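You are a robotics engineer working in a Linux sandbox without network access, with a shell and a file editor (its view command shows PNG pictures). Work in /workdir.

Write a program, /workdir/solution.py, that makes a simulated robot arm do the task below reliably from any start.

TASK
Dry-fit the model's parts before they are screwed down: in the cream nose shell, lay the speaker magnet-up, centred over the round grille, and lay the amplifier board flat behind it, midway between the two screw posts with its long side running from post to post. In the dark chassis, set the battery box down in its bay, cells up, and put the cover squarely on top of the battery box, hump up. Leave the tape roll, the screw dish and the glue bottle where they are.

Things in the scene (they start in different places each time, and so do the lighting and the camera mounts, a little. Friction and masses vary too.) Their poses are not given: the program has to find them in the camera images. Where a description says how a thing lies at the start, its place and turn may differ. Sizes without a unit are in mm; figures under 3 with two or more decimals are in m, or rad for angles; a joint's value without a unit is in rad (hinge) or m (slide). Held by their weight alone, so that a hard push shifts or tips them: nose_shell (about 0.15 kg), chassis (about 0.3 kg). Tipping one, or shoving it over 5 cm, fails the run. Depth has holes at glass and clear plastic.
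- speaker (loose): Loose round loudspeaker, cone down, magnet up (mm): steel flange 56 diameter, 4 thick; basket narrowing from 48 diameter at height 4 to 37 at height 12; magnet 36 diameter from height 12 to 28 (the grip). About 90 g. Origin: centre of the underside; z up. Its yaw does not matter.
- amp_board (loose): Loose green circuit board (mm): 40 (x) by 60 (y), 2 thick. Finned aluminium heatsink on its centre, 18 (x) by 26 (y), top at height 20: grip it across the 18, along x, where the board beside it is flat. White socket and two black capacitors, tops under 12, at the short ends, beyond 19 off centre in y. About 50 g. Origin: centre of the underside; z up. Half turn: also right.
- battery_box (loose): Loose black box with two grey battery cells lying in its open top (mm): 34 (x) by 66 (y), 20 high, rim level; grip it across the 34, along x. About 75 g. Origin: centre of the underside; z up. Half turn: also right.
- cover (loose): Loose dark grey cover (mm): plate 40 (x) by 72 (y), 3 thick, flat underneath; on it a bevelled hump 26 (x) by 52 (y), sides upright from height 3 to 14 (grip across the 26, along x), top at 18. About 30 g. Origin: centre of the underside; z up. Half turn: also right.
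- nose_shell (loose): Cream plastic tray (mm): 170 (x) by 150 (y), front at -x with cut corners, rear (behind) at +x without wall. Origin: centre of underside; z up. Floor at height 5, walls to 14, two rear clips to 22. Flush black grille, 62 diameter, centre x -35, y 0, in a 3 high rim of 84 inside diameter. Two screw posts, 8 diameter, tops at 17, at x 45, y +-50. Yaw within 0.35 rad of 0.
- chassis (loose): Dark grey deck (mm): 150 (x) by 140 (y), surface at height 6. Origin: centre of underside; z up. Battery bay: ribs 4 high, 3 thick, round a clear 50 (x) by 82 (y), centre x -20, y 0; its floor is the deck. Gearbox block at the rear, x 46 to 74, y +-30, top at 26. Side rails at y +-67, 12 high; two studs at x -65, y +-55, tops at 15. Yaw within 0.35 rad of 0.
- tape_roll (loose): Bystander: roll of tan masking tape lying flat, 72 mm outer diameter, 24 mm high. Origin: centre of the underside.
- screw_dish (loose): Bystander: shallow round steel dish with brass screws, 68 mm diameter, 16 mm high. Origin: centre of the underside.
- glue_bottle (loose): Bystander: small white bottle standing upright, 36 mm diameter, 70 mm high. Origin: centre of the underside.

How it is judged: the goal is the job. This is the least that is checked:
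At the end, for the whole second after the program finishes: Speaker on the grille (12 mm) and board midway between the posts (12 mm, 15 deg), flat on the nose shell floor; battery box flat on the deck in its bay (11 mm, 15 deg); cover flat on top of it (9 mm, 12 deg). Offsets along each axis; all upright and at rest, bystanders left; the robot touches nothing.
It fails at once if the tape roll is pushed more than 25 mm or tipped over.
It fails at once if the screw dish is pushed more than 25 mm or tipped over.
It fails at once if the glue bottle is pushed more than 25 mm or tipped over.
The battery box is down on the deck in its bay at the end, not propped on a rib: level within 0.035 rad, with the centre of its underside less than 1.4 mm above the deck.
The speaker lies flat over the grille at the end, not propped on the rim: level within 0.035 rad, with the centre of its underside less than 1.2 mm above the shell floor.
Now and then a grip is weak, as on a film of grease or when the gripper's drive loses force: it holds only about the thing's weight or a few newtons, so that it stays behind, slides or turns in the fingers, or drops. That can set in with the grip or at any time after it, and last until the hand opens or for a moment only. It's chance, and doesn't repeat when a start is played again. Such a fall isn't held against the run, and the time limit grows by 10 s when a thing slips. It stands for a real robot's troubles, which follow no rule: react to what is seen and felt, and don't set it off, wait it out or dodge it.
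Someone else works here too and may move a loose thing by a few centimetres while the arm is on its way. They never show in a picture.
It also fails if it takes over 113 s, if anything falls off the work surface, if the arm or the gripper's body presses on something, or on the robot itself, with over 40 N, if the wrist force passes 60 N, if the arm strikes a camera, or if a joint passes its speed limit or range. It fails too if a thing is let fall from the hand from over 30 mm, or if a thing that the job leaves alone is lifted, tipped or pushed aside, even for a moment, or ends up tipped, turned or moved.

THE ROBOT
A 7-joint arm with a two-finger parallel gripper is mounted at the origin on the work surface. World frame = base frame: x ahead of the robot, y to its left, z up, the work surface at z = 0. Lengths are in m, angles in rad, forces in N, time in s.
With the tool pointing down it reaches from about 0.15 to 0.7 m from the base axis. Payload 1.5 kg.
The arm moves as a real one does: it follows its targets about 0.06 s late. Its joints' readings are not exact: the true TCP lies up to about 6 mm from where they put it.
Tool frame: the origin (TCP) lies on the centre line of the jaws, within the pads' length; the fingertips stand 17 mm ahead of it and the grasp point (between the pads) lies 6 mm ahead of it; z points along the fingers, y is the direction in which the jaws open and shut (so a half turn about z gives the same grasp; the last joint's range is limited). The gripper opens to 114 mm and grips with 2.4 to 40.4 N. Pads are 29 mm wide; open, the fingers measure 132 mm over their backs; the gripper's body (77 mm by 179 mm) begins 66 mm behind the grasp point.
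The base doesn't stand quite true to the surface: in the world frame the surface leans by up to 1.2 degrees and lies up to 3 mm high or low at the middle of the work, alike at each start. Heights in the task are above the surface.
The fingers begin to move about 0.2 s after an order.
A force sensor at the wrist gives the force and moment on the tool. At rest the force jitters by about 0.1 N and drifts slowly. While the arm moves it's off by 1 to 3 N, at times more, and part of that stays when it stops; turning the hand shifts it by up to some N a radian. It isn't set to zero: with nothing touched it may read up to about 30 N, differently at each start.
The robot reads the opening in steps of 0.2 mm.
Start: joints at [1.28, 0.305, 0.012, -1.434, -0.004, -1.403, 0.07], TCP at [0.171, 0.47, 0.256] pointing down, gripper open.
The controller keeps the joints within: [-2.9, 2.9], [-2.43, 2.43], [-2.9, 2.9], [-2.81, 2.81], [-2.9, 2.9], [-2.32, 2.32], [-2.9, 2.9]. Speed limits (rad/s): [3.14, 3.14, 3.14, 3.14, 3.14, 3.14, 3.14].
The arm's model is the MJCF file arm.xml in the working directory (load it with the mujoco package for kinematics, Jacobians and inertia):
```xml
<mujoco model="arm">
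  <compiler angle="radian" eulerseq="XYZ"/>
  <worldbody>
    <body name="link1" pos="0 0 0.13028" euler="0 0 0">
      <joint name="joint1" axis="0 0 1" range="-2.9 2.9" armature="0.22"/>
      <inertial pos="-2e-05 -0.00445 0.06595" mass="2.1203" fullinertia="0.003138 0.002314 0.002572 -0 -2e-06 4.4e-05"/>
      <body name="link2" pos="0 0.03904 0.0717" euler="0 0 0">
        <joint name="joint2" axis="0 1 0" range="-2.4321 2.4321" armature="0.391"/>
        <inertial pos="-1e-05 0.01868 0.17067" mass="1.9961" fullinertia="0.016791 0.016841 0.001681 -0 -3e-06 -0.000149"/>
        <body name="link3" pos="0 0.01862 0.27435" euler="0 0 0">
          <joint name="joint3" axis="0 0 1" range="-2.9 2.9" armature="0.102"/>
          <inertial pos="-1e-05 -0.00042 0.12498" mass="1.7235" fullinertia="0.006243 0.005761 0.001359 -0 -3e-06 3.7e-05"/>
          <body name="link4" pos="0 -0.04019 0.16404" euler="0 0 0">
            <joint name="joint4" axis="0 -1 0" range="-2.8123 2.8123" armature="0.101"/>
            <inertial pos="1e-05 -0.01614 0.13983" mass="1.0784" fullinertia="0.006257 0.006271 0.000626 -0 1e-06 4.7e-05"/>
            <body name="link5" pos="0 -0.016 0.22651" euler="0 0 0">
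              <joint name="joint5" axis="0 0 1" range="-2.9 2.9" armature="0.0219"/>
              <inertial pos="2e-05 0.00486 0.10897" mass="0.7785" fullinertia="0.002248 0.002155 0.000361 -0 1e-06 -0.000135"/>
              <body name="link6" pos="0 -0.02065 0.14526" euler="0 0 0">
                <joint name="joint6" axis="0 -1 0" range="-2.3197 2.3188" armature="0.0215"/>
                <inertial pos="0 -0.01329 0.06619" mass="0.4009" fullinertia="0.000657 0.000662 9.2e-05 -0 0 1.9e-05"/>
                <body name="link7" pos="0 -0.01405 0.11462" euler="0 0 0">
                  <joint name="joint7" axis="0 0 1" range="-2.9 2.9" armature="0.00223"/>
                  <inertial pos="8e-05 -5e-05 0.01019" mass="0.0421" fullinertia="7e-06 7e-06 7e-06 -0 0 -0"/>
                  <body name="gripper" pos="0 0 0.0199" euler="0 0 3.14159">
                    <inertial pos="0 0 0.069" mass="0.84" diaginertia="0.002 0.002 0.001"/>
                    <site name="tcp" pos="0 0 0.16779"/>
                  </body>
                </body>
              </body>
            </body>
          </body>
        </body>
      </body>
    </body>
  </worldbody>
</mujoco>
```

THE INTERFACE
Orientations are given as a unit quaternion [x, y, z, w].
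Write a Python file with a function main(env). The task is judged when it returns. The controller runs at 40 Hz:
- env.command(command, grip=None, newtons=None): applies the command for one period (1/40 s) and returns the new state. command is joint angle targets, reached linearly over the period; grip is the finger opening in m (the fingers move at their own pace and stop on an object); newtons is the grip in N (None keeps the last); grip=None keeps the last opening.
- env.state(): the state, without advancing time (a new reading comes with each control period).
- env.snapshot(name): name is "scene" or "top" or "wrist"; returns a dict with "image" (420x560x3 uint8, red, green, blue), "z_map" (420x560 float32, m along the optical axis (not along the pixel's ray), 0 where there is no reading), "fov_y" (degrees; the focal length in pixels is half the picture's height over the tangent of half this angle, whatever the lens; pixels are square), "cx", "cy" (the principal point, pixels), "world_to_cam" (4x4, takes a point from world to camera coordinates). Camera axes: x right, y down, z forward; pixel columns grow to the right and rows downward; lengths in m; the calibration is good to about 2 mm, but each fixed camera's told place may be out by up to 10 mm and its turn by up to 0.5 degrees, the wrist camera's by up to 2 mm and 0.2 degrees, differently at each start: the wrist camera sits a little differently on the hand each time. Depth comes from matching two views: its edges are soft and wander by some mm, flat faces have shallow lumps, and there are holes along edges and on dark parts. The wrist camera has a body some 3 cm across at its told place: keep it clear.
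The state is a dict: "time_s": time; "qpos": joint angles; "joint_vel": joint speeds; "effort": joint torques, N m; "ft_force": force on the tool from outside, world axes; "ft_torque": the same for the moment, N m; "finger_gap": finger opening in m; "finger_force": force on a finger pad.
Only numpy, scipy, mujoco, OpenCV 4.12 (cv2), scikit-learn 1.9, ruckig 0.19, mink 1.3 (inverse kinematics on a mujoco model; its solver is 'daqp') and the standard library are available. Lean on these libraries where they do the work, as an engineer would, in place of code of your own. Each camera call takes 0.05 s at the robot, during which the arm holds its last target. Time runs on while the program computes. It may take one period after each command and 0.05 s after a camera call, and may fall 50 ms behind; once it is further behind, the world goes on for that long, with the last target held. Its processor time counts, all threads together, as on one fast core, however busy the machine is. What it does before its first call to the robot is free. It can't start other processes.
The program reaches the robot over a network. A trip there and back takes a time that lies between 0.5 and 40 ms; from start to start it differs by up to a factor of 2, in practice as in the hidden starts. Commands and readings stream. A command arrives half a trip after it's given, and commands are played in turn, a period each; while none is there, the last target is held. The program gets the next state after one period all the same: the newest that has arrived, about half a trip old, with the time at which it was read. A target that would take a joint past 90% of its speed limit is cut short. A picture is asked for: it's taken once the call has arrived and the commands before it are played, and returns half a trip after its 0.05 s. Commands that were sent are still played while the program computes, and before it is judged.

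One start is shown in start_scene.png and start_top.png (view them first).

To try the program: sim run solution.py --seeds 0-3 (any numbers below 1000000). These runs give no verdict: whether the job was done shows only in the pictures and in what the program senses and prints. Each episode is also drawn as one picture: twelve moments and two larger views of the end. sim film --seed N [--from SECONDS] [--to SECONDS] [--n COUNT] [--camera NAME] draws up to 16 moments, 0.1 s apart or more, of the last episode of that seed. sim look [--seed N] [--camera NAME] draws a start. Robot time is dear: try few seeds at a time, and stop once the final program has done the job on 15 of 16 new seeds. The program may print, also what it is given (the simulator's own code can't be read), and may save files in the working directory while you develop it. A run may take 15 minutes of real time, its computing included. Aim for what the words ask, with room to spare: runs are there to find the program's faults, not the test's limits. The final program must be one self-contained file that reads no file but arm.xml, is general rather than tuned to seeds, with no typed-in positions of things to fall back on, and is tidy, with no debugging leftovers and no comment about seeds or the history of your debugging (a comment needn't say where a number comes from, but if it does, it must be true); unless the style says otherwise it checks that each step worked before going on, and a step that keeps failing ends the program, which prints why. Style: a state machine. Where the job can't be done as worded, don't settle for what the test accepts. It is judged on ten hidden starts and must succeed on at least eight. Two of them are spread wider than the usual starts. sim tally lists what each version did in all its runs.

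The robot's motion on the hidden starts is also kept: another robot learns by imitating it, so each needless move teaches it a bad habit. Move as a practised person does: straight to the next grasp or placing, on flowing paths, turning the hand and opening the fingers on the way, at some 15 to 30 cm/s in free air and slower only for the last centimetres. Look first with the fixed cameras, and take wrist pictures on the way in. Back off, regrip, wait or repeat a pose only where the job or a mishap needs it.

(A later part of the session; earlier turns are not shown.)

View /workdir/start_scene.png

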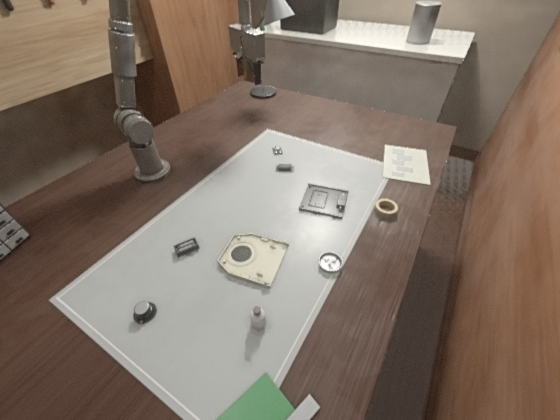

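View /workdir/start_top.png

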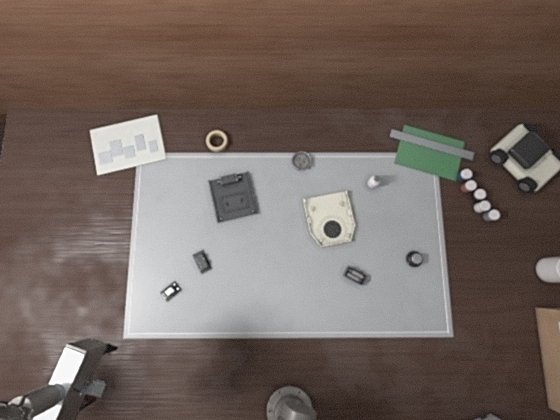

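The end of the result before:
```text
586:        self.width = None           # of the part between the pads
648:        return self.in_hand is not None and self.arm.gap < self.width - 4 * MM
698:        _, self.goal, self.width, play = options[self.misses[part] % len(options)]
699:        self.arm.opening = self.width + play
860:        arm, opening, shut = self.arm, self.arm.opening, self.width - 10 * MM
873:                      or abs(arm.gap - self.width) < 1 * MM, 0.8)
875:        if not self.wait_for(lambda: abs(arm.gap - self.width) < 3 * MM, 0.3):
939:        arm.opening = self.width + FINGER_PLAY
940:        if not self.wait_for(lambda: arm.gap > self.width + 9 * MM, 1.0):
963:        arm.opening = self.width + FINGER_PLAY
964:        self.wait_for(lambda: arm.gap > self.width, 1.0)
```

```bash
cd /workdir; rm runs/2*.pkl runs/[01].pkl; sed -i '/def choose/,$d' inj.py; cat solution.py inj.py tail.py > dev2.py; sim run dev2.py --seeds 13-16
```

```text
seed 13: ran (44.68 s, 0.92 s of it while the program computed)
  peaks (forces smoothed over 0.04 s; joint_speed as a share of its limit): {'wrist_N': 8.21, 'joint_speed': 0.51}; upsets: ['speaker was moved 32 mm at 1.1 s']
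  printed:
      2.0 s  speaker: has moved
      7.2 s  speaker: INJECTED drop
     10.4 s  speaker fitted: 0.7 mm aside, 0.6 mm in height, turned 0.0, tilted 0.7
     17.2 s  battery box: INJECTED drop
     20.9 s  battery box fitted: 0.1 mm aside, 0.2 mm in height, turned 0.2, tilted 0.0
     27.9 s  amplifier board: INJECTED drop
     31.7 s  amplifier board fitted: 0.6 mm aside, 0.1 mm in height, turned 0.3, tilted 0.1
     38.1 s  cover: INJECTED drop
     38.2 s  cover: has moved
     42.0 s  cover fitted: 1.1 mm aside, 0.2 mm in height, turned 0.1, tilted 0.1
     42.9 s  all four parts are fitted
    log 80636 aside -0.0002804576532870716
seed 14: ran (47.09 s, 1.01 s of it while the program computed)
  peaks (forces smoothed over 0.04 s; joint_speed as a share of its limit): {'wrist_N': 8.42, 'joint_speed': 0.58}
  printed:
      6.4 s  battery box: INJECTED drop
      9.7 s  battery box fitted: 0.2 mm aside, 0.2 mm in height, turned 0.2, tilted 0.1
     16.1 s  speaker: INJECTED drop
     19.3 s  speaker fitted: 0.4 mm aside, 0.5 mm in height, turned 0.0, tilted 0.4
     22.9 s  amplifier board: slipped out of the fingers
     29.2 s  amplifier board: INJECTED drop
     33.3 s  amplifier board fitted: 0.8 mm aside, 0.1 mm in height, turned 0.3, tilted 0.2
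     39.5 s  cover: INJECTED drop
     44.5 s  cover fitted: 2.0 mm aside, 0.2 mm in height, turned 0.4, tilted 0.2
     45.3 s  all four parts are fitted
    log 43268 aside -0.0007364384988400516
seed 15: ran (42.64 s, 1.17 s of it while the program computed)
  peaks (forces smoothed over 0.04 s; joint_speed as a share of its limit): {'wrist_N': 7.63, 'joint_speed': 0.7}
  printed:
      8.0 s  battery box: INJECTED drop
     11.9 s  battery box fitted: 1.3 mm aside, 0.2 mm in height, turned 0.1, tilted 0.1
     17.6 s  cover: INJECTED drop
     21.7 s  cover fitted: 2.0 mm aside, 0.2 mm in height, turned 0.5, tilted 0.1
     27.9 s  amplifier board: INJECTED drop
     31.6 s  amplifier board fitted: 0.6 mm aside, 0.1 mm in height, turned 0.1, tilted 0.1
     36.9 s  speaker: INJECTED drop
     40.0 s  speaker fitted: 0.8 mm aside, 0.5 mm in height, turned 0.0, tilted 0.5
     40.9 s  all four parts are fitted
    log 83129 aside -0.003040029042056476
seed 16: ran (45.85 s, 1.2 s of it while the program computed)
  peaks (forces smoothed over 0.04 s; joint_speed as a share of its limit): {'wrist_N': 7.9, 'joint_speed': 0.57}; upsets: ['speaker was moved 20 mm at 22.2 s']
  printed:
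      6.7 s  battery box: INJECTED drop
     10.4 s  battery box fitted: 0.3 mm aside, 0.1 mm in height, turned 0.3, tilted 0.0
     16.7 s  cover: INJECTED drop
     16.8 s  cover: has moved
     20.8 s  cover fitted: 0.6 mm aside, 0.2 mm in height, turned 0.1, tilted 0.1
     27.4 s  speaker: INJECTED drop
     29.1 s  speaker: slipped out of the fingers
     32.7 s  speaker fitted: 0.5 mm aside, 0.5 mm in height, turned 0.0, tilted 0.5
     39.3 s  amplifier board: INJECTED drop
     43.0 s  amplifier board fitted: 1.4 mm aside, 0.1 mm in height, turned 0.4, tilted 0.1
     43.9 s  all four parts are fitted
    log 35298 aside -0.001614355194151481
seed 13 drawn, picture: /workdir/pics/film_29_13.png
seed 14 drawn, picture: /workdir/pics/film_29_14.png
seed 15 drawn, picture: /workdir/pics/film_29_15.png
seed 16 drawn, picture: /workdir/pics/film_29_16.png
4 run
```

```bash
cd /workdir; cat > t5.py <<'E'
import glob,pickle
from solution import *
parts=build_parts();Ms=[parts[0].fixture,parts[2].fixture]+[p.model for p in parts]
for fn in sorted(glob.glob('runs/*.pkl')):
    log,pics,ev,table,_=pickle.load(open(fn,'rb'))
    c=Cloud.from_fixed_camera(pics[1])
    print(fn,[' '.join('%.2f'%k for k,_ in c.match(m,BENCH_GRID,BENCH_CENTRE,.6,2)) for m in Ms], 'rmax %.2f'%max(np.hypot(*l[0][:2]) for l in log),'q7 %.2f'%max(abs(l[1][6]) for l in log))
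E
python t5.py; sed -n '1,45p;560,1030p' solution.py; awk 'length>100' solution.py
```

```text
runs/35298.pkl ['0.52 0.82', '0.16 0.43', '0.05 0.37', '0.07 0.59', '0.18 0.29', '0.07 0.33'] rmax 0.71 q7 1.73
runs/35704.pkl ['0.49 0.84', '0.14 0.35', '0.05 0.29', '0.14 0.54', '0.16 0.29', '0.10 0.29'] rmax 0.72 q7 2.32
runs/38791.pkl ['0.50 0.88', '0.10 0.43', '0.06 0.32', '0.11 0.57', '0.19 0.31', '0.13 0.33'] rmax 0.70 q7 2.48
runs/40494.pkl ['0.50 0.85', '0.12 0.42', '0.06 0.20', '0.09 0.54', '0.21 0.30', '0.07 0.26'] rmax 0.73 q7 2.35
runs/43268.pkl ['0.59 0.86', '0.14 0.45', '0.07 0.32', '0.14 0.56', '0.17 0.27', '0.10 0.29'] rmax 0.71 q7 2.24
runs/5376.pkl ['0.57 0.84', '0.15 0.38', '0.04 0.32', '0.20 0.48', '0.12 0.32', '0.13 0.37'] rmax 0.71 q7 1.50
runs/7416.pkl ['0.44 0.86', '0.12 0.34', '0.05 0.35', '0.18 0.64', '0.14 0.25', '0.07 0.25'] rmax 0.69 q7 2.33
runs/80636.pkl ['0.42 0.88', '0.15 0.38', '0.07 0.43', '0.12 0.52', '0.22 0.28', '0.05 0.33'] rmax 0.66 q7 2.53
runs/82308.pkl ['0.44 0.83', '0.14 0.32', '0.05 0.38', '0.15 0.49', '0.19 0.29', '0.09 0.31'] rmax 0.67 q7 1.62
runs/83129.pkl ['0.42 0.86', '0.11 0.34', '0.02 0.34', '0.16 0.37', '0.12 0.35', '0.10 0.25'] rmax 0.70 q7 2.47
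runs/8396.pkl ['0.47 0.86', '0.13 0.40', '0.05 0.36', '0.16 0.51', '0.15 0.28', '0.09 0.33'] rmax 0.67 q7 1.70
runs/93434.pkl ['0.52 0.86', '0.14 0.40', '0.03 0.34', '0.12 0.51', '0.24 0.34', '0.07 0.27'] rmax 0.70 q7 1.61
"""Dry-fit the speaker, the amplifier board, the battery box and its cover.

The top camera finds everything roughly. On the way in to each grasp and each placing, the
wrist camera's depth is fitted to a model of the thing, so that the errors of the arm and of
the camera mounts cancel. `Job` is the state machine that runs the steps.

Poses are 4x4 matrices in the table frame (z = 0 on the work surface). The hand frame sits
between the fingertips with z up and the jaws along y; as a vector it is
[x, y, z, yaw, lean about x, lean about y].
"""
import itertools
from collections import Counter
from dataclasses import dataclass
from enum import Enum, auto

import cv2
import mink
import mujoco
import numpy as np
import ruckig
from scipy import fft, ndimage
from scipy.spatial.transform import Rotation

MM = 1e-3
DT = 1 / 40
FINGER_LEAD = 0.3           # the fingers are slow to start, so they are ordered shut ahead

TRAVEL_SPEED, LIFT_SPEED, LOWER_SPEED, TOUCH_SPEED = 0.27, 0.15, 0.09, 0.02
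TURN_SPEED = 1.7
CRUISE_CLEARANCE, FINAL_CLEARANCE = 26 * MM, 10 * MM
GRIP_FORCE, BUMP_FORCE, TOUCH_FORCE = 20.0, 7.0, 2.5
WRIST_PLANNED, WRIST_LIMIT = 2.5, 2.8   # turn of the last joint: as planned ahead, and at most
FINGER_PLAY = 22 * MM       # how much wider than a part the fingers open
FIT_SCATTER, MAX_LEAN = 0.03, 0.45      # the hand follows a tilt that lies between these
MAX_TILT = 0.9              # of a part that can still be gripped
FAIR_FIT, GOOD_FIT = 0.72, 0.86     # share of points explained: to track a thing, to identify it
MAX_TRIES = 8               # of one step on one part
TIME_LIMIT = 110.0


# ---------------------------------------------------------------- poses

def mm(*lengths):
    return np.array(lengths) * MM

    REVIEW = auto()
    DONE = auto()


class GiveUp(Exception):
    pass


class Job:
    """One method per state; each checks its own outcome and returns the next state."""
    SEATED = np.array([4.5 * MM, 1.8 * MM, 0.09, 0.04])     # limits on `seating_error`

    def __init__(self, env):
        self.parts = build_parts()
        self.fixtures = list(dict.fromkeys(part.fixture for part in self.parts))
        self.env = env
        self.arm = Arm(env, mujoco.MjModel.from_xml_path("arm.xml"))
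        self.poses = {}             # model -> where it was last seen
        self.unconfirmed = set()    # models so far seen only by a fixed camera
        self.offsets = []           # what the wrist camera corrected those sightings by
        self.fitted = {}            # model -> (its fixture, its pose on that), once seated
        self.clutter = None         # raised points that belong to no model
        self.order = ()             # the parts still to be fitted, the current one first
        self.in_hand = None         # the held part's pose in the hand frame
        self.yaws = None            # planned for the hand: at the grasp, at the placing, and so on
        self.goal = None            # hand vector at the end of the coming descent
        self.width = None           # of the part between the pads
        self.tries, self.misses = Counter(), Counter()
        self.trouble = "none"

    @property
    def part(self):
        return self.order[0] if self.order else None

    def run(self):
        state = State.SURVEY
        while state is not State.DONE:
            self.tries[state, self.part] += 1
            if self.tries[state, self.part] > MAX_TRIES:
                raise GiveUp(f"{state.name} keeps failing; last trouble: {self.trouble}")
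            if self.arm.state["time_s"] > TIME_LIMIT:
                raise GiveUp(f"out of time; last trouble: {self.trouble}")
            state = getattr(self, state.name.lower())()

    def note(self, text):
        print(f"{self.arm.state['time_s']:5.1f} s  {text}")

    def setback(self, trouble, then):
        self.trouble = f"{self.part.model.name}: {trouble}" if self.part else trouble
        self.note(self.trouble)
        return then

    # -- what is where

    def sighted(self, model, T):
        """Record a wrist sighting; carry along what sits on it, and correct rough sightings."""
        if model in self.unconfirmed:
            self.unconfirmed.remove(model)
            shift = T[:2, 3] - self.poses[model][:2, 3]
            if np.linalg.norm(shift) < 22 * MM:
                self.offsets.append(shift)
                for other in self.unconfirmed:
                    self.poses[other][:2, 3] += shift / len(self.offsets)
        self.poses[model] = T
        for other, (fixture, on_fixture) in self.fitted.items():
            if fixture is model:
                self.poses[other] = T @ on_fixture

    def seat(self, part):
        return self.poses[part.support] @ part.seat

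    def others(self):
        """The things that the current part could be mistaken for, unless it is in the hand."""
        return [(model, T) for model, T in self.poses.items()
                if model is not self.part.model and self.in_hand is None]

    def highest_along(self, start, end):
        """Height of the tallest thing that the fingers or their load pass near."""
        things = [[*T[:2, 3], T[2, 3] + model.top + model.radius * np.sin(tilt(T)), model.radius]
                  for model, T in self.poses.items()
                  if self.in_hand is None or model is not self.part.model]
        things = np.vstack([things, self.clutter])
        way = end - start
        share = np.clip((things[:, :2] - start) @ way / max(way @ way, 1e-9), 0, 1)
        distance = np.linalg.norm(things[:, :2] - start - share[:, None] * way, axis=1)
        return things[distance < things[:, 3] + 0.05, 2].max(initial=12 * MM)

    def dropped(self):
        return self.in_hand is not None and self.arm.gap < self.width - 4 * MM

    def plan_round(self, order):
        """The cost of fitting parts in this order, and the hand's best yaw at each stop."""
        here = self.arm.target
        place, routes = here[:2], [(0.0, [here[3]])]
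        for part in order:
            for T in self.poses[part.model], self.poses[part.fixture] @ part.seat:
                if part.round:
                    yaws = here[3] + 0.4 * np.arange(-12, 13)
                else:
                    yaws = vector(T @ grasp_pose())[3] + np.pi * np.arange(-2, 3)
                yaws = yaws[abs(yaws - neutral_yaw(T)) < WRIST_PLANNED]
                moving = np.linalg.norm(T[:2, 3] - place) / TRAVEL_SPEED

                def leg(turn):
                    return max(moving, abs(turn) / TURN_SPEED) + 0.15 * abs(turn) + 0.01 * turn ** 2

                routes = [min((cost + leg(yaw - route[-1]), route + [yaw]) for cost, route in routes)
                          for yaw in yaws]
                place = T[:2, 3]
        cost, route = min(routes)
        return cost, route[1:]

    def yaw_for(self, T, planned):
        """The planned yaw, unless the hand is there already and should turn as little as it can."""
        here = self.arm.target
        return here[3] if np.linalg.norm(T[:2, 3] - here[:2]) < 0.06 else planned

    def plan_grasp(self, cloud):
        """Choose the grasp whose fingers best clear whatever lies beside the part."""
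        part, T = self.part, self.poses[self.part.model]
        usual, greatest = part.tips
        around = np.vstack([cloud.points] + [moved(at, model.surface) for model, at in self.others()
                                             if model not in self.unconfirmed])
        around = around[np.linalg.norm(around[:, :2] - T[:2, 3], axis=1) < 0.07]
        yaw = self.yaw_for(T, self.yaws[0])
        options = []
        for lengthwise, play in itertools.product((False, True), (FINGER_PLAY, 9 * MM)):
            width = part.widths[int(lengthwise)]
            turn = np.pi / 2 if lengthwise and part.round else 0
            goal = hand_goal(part, T, grasp_pose(usual, lengthwise), yaw + turn)
            x, y, z = moved(inv(pose(*goal)), around).T
            under = z[(abs(x) < 16 * MM) & (abs(abs(y) - (width + play) / 2 - 5 * MM) < 7 * MM)]
            rise = np.sort(under)[-12] + 2 * MM if len(under) > 12 else 0.0
            rise = rise if rise > 1.5 * MM else 0.0
            blocked = usual + rise > greatest + 2 * MM
            goal = vector(pose(*goal) @ pose(z=min(rise, greatest - usual)), goal[3])
            options.append(((blocked, lengthwise, rise), goal, width, play))
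        options.sort(key=lambda option: option[0])
        _, self.goal, self.width, play = options[self.misses[part] % len(options)]
        self.arm.opening = self.width + play

    def plan_placing(self):
        seat = self.seat(self.part)
        self.goal = hand_goal(self.part, seat, inv(self.in_hand), self.yaw_for(seat, self.yaws[1]))

    def sight_load(self, cloud, hand):
        """Update where the part sits in the hand: it may have slid or swung between the pads."""
        swings = [pose(lean_y=a) for a in (0, 0.35, -0.35, 0.7, -0.7)]
        guesses = (hand @ swing @ pose(z=-slide) @ self.in_hand
                   for swing in swings for slide in (0, 6 * MM))
        T = cloud.best_fit(self.part.model, guesses)
        if T is not None:
            self.in_hand = inv(hand) @ T
        return T is not None

    def check_seat(self, cloud, actual):
        """Seating error of the part at pose `actual`, against the fixture as it is seen now."""
        fixture = self.part.fixture
        T = cloud.without(self.part.model, actual).best_fit(fixture, [self.poses[fixture]])
        if T is not None:
            self.sighted(fixture, T)
        return seating_error(self.part, self.seat(self.part), actual)

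    def mark_fitted(self, error):
        model, fixture = self.part.model, self.part.fixture
        self.fitted[model] = fixture, inv(self.poses[fixture]) @ self.poses[model]
        self.note(f"{model.name} fitted: {error[0] / MM:.1f} mm aside, {error[1] / MM:.1f} mm in "
                  f"height, turned {np.degrees(error[2]):.1f}, tilted {np.degrees(error[3]):.1f}")
        return State.CHOOSE

    # -- motions

    def overhang(self):
        """How far the fingers or their load reach below the hand's origin."""
        lean = np.sin(np.linalg.norm(self.arm.target[4:])) * 0.02
        if self.in_hand is None:
            return lean
        return lean - self.in_hand[2, 3] + np.sin(tilt(self.in_hand)) * self.part.model.radius

    def travel(self, goal, opening=None, clearance=FINAL_CLEARANCE):
        """Arc over what is in the way toward `goal`. Returns while still sinking toward it."""
        arm, under_way, cruise = self.arm, False, np.inf
        hop = FINAL_CLEARANCE + 0.2 * np.linalg.norm(goal[:2] - arm.target[:2])
        while not self.dropped():
            here, climb = arm.target, arm.height.velocity[0]
            way = goal[:2] - here[:2]
            if not under_way:
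                near = here[:2] + way * min(1, 0.07 / max(np.linalg.norm(way), 1e-9))
                soon = here[2] + 0.15 * climb - self.overhang()
                under_way = soon > self.highest_along(here[:2], near)
                if under_way:
                    arm.aim_across(goal)
                    arm.opening = opening or arm.opening
            arriving = under_way and arm.across.time_left < 0.45
            floor = self.highest_along(here[:2], goal[:2]) + self.overhang()
            if not cruise - 15 * MM < floor < cruise:
                cruise = floor
            height = floor + clearance if arriving else cruise + min(hop, CRUISE_CLEARANCE)
            arm.height.aim([height], [LIFT_SPEED])
            arm.step()
            if (arriving and arm.across.time_left < 0.17 and arm.height.time_left < 0.5
                    and abs(climb) < LOWER_SPEED and abs(height - here[2]) < 20 * MM):
                return True
        return False

    def line_up(self):
        """Head for the goal, keeping above the things until the hand is nearly over it."""
        def lined_up():
            off = abs(self.goal - self.arm.target)
            return self.dropped() or off[:2].max() < 5 * MM and off[3:].max() < 0.1

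        self.arm.aim_across(self.goal)
        self.wait_for(lined_up, 3.0)

    def far_from_goal(self):
        return np.linalg.norm((self.goal - self.arm.target)[:2]) > 35 * MM

    def wait_for(self, condition, seconds):
        for _ in range(round(seconds / DT)):
            if condition():
                return True
            self.arm.step()
        return condition()

    # -- states

    def survey(self):
        """Find everything with a fixed camera."""
        models = self.fixtures + [part.model for part in self.parts]
        for camera in "top", "scene":
            cloud = Cloud.from_fixed_camera(self.env.snapshot(camera))
            self.poses = {**cloud.find_anywhere(models), **self.poses}
            missing = [model.name for model in models if model not in self.poses]
            if not missing:
                break
        else:
            return self.setback("cannot see the " + ", ".join(missing), State.SURVEY)
        self.unconfirmed = set(models)
        raised = cloud.points[cloud.points[:, 2] > 15 * MM]
        for model, T in self.poses.items():
            raised = raised[np.linalg.norm(raised[:, :2] - T[:2, 3], axis=1) > model.radius]
        # The bottle's thin tip hardly shows in depth, so what is tall counts as tall as it.
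        tall = raised[:, 2] > 40 * MM
        raised[tall, 2] = np.maximum(raised[tall, 2], 70 * MM)
        self.clutter = np.c_[raised, np.where(tall, 0.04, 0.01)]
        return State.CHOOSE

    def choose(self):
        """Take the next part of the quickest round that puts the battery box before its cover."""
        left = [part for part in self.parts if part.model not in self.fitted]
        if not left:
            self.order = ()
            return State.REVIEW
        orders = [order for order in itertools.permutations(left)
                  if not any(a.support is b.model for a, b in itertools.combinations(order, 2))]
        (_, self.yaws), self.order = min(((self.plan_round(order), order) for order in orders),
                                         key=lambda plan: plan[0][0])
        return State.APPROACH

    def approach(self):
        """Go to the part, setting the fingers on the way, and sight it on the way in."""
        part, T = self.part, self.poses[self.part.model]
        self.travel(hand_goal(part, T, grasp_pose(), self.yaw_for(T, self.yaws[0])),
                    opening=part.widths[0] + FINGER_PLAY)
        cloud, _ = self.arm.look()
        T = cloud.find(part.model, T, self.others())
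        if T is None:
            return self.setback("not where it was expected", State.SEARCH)
        self.sighted(part.model, T)
        if np.linalg.norm((T - self.seat(part))[:2, 3]) < 20 * MM:
            error = self.check_seat(cloud, T)
            if np.all(error < self.SEATED):
                return self.mark_fitted(error)
        if tilt(T) > MAX_TILT:
            raise GiveUp(f"the {part.model.name} lies too steeply to be gripped")
        self.plan_grasp(cloud)
        if self.far_from_goal():
            return self.setback("has moved", State.APPROACH)
        return State.GRIP

    def search(self):
        """Look for a missing part or fixture from higher up, then with the fixed cameras."""
        model = self.part.model if self.in_hand is None else self.part.fixture
        if not self.travel(self.arm.target, clearance=0.08):
            return self.setback("slipped out of the fingers", State.RECOVER)
        cloud, hand = self.arm.look()
        if self.in_hand is not None:
            cloud = cloud.without(self.part.model, hand @ self.in_hand)
        found = cloud.find(model, self.poses[model], self.others(), wide=True)
        for camera in "top", "scene":
            if found is None:
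                cloud = Cloud.from_fixed_camera(self.env.snapshot(camera))
                found = cloud.find_anywhere(list(self.poses)).get(model)
        if found is None:
            return self.setback(f"no camera shows the {model.name} upright", State.SEARCH)
        self.sighted(model, found)
        return State.APPROACH if self.in_hand is None else State.CARRY

    def grip(self):
        """Lower the fingers round the part and close them."""
        arm, opening, shut = self.arm, self.arm.opening, self.width - 10 * MM
        self.line_up()
        self.wait_for(lambda: abs(arm.gap - opening) < 3 * MM, 1.0)
        arm.height.aim(self.goal[2:3], [LOWER_SPEED])
        while (left := max(arm.height.time_left, arm.across.time_left)) > 0:
            if left < FINGER_LEAD:
                arm.opening = shut
            arm.step()
            if arm.push() > BUMP_FORCE:
                arm.stop_lowering()
                return self.missed("the fingers met something on the way down", opening)
        arm.opening = shut
        self.wait_for(lambda: arm.state["finger_force"] > GRIP_FORCE / 2
                      or abs(arm.gap - self.width) < 1 * MM, 0.8)
        arm.step()
        if not self.wait_for(lambda: abs(arm.gap - self.width) < 3 * MM, 0.3):
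            return self.missed("the fingers did not close on its grip", opening)
        _, _, tips, turn, _, _ = vector(inv(self.poses[self.part.model]) @ pose(*self.goal))
        self.in_hand = inv(pose(z=tips, yaw=turn))
        return State.CARRY

    def missed(self, trouble, opening):
        """Let go after a failed grasp; the next try takes another one."""
        self.misses[self.part] += 1
        self.arm.opening = opening
        self.wait_for(lambda: self.arm.gap > opening - 3 * MM, 0.8)
        return self.setback(trouble, State.APPROACH)

    def carry(self):
        """Bring the part over its seat, sighting both it and the fixture on the way in."""
        part = self.part
        self.plan_placing()
        if not self.travel(self.goal):
            return self.setback("slipped out of the fingers", State.RECOVER)
        cloud, hand = self.arm.look()
        if not self.sight_load(cloud, hand):
            self.wait_for(self.dropped, 0.2)
            return self.setback("not seen in the fingers", State.CARRY)
        cloud = cloud.without(part.model, hand @ self.in_hand)
        T = cloud.find(part.fixture, self.poses[part.fixture])
        if T is None:
            return self.setback(f"the {part.fixture.name} is not in sight", State.SEARCH)
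        self.sighted(part.fixture, T)
        self.plan_placing()
        if self.far_from_goal():
            return self.setback(f"the {part.fixture.name} has moved", State.CARRY)
        return State.SET_DOWN

    def set_down(self):
        """Lower the part until it is felt to touch, and see that it is seated."""
        arm = self.arm
        self.line_up()
        creep_from = self.goal[2] + 3 * MM
        creeping = arm.target[2] < creep_from + 2 * MM
        arm.height.aim([creep_from], [LOWER_SPEED], -TOUCH_SPEED)
        while arm.push() < (TOUCH_FORCE if arm.target[2] < creep_from else BUMP_FORCE):
            creeping = creeping or arm.height.time_left < DT
            if creeping:
                if arm.target[2] < self.goal[2] - 3.4 * MM:
                    break
                arm.height.aim([self.goal[2] - 3.5 * MM], [TOUCH_SPEED])
            arm.step()
            if self.dropped():
                return self.setback("slipped out of the fingers", State.RECOVER)
        arm.stop_lowering()
        arm.step()
        cloud, hand = arm.look()
        if not self.sight_load(cloud, hand):
            return self.setback("not seen in the fingers", State.CARRY)
        error = self.check_seat(cloud, hand @ self.in_hand)
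        # A part that touches at a slight tilt settles flat when it is let go.
        if np.all(error < self.SEATED + [0, 2.5 * MM, 0, 0.1]):
            return State.RELEASE
        return self.setback("did not come down on its seat", State.CARRY)

    def release(self):
        """Open the fingers and see that the part stays seated."""
        arm, part = self.arm, self.part
        self.poses[part.model] = arm.hand() @ self.in_hand
        arm.opening = self.width + FINGER_PLAY
        if not self.wait_for(lambda: arm.gap > self.width + 9 * MM, 1.0):
            return self.setback("the fingers do not open", State.RELEASE)
        self.in_hand = None
        cloud, _ = arm.look()
        T = cloud.best_fit(part.model, [self.poses[part.model], self.seat(part)])
        if T is None:
            return self.setback("not seen on its seat", State.APPROACH)
        self.sighted(part.model, T)
        error = self.check_seat(cloud, T)
        if np.all(error < self.SEATED):
            return self.mark_fitted(error)
        return self.setback("lies off its seat", State.APPROACH)

    def recover(self):
        """After a slip: stop, open the fingers, and expect the part under where it left them."""
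        arm, part = self.arm, self.part
        x, y, _, yaw, _, _ = vector(arm.hand() @ self.in_hand)
        self.poses[part.model] = pose(x, y, self.poses[part.model][2, 3], yaw)
        self.in_hand = None
        arm.across.brake()
        clear = self.highest_along(arm.target[:2], arm.target[:2]) + CRUISE_CLEARANCE
        arm.height.aim([max(arm.target[2], clear)], [LIFT_SPEED])
        self.wait_for(lambda: arm.target[2] > clear - 15 * MM, 1.0)
        arm.opening = self.width + FINGER_PLAY
        self.wait_for(lambda: arm.gap > self.width, 1.0)
        return State.APPROACH

    def review(self):
        """Lift the hand clear, and see that no part has left its seat."""
        arm = self.arm
        clear = self.highest_along(arm.target[:2], arm.target[:2]) + 0.05
        arm.height.aim([clear], [LIFT_SPEED])
        self.wait_for(lambda: arm.height.time_left == 0, 2.0)
        clouds = [Cloud.from_fixed_camera(self.env.snapshot(name)) for name in ("top", "scene")]
        clouds.append(arm.look()[0])
        for fixture in self.fixtures:
            views = [(cloud, cloud.find_near(fixture, self.poses[fixture])) for cloud in clouds]
            for part in self.parts:
                hidden = any(other.support is part.model for other in self.parts)
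                if part.fixture is fixture and not hidden and self.has_shifted(part, views):
                    del self.fitted[part.model]
                    return self.setback(f"the {part.model.name} has left its seat", State.CHOOSE)
        return State.DONE

    def has_shifted(self, part, views):
        """Whether its seat is in clear view, and yet no view shows the part there."""
        in_view = False
        for cloud, fixture_pose in views:
            if fixture_pose is None:
                continue
            expected = fixture_pose @ self.fitted[part.model][1]
            covered = part.model.over(moved(inv(expected), cloud.points)).sum()
            in_view |= covered * cloud.spacing ** 2 > 0.6 * part.model.area
            actual = cloud.find_near(part.model, expected)
            if actual is not None and seating_error(part, expected, actual)[0] < 6 * MM:
                return False
        return in_view


def main(env):
    job = Job(env)
    try:
        job.run()
        job.note("all four parts are fitted")
    except GiveUp as reason:
        job.note(f"stopped: {reason}")
                routes = [min((cost + leg(yaw - route[-1]), route + [yaw]) for cost, route in routes)
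```

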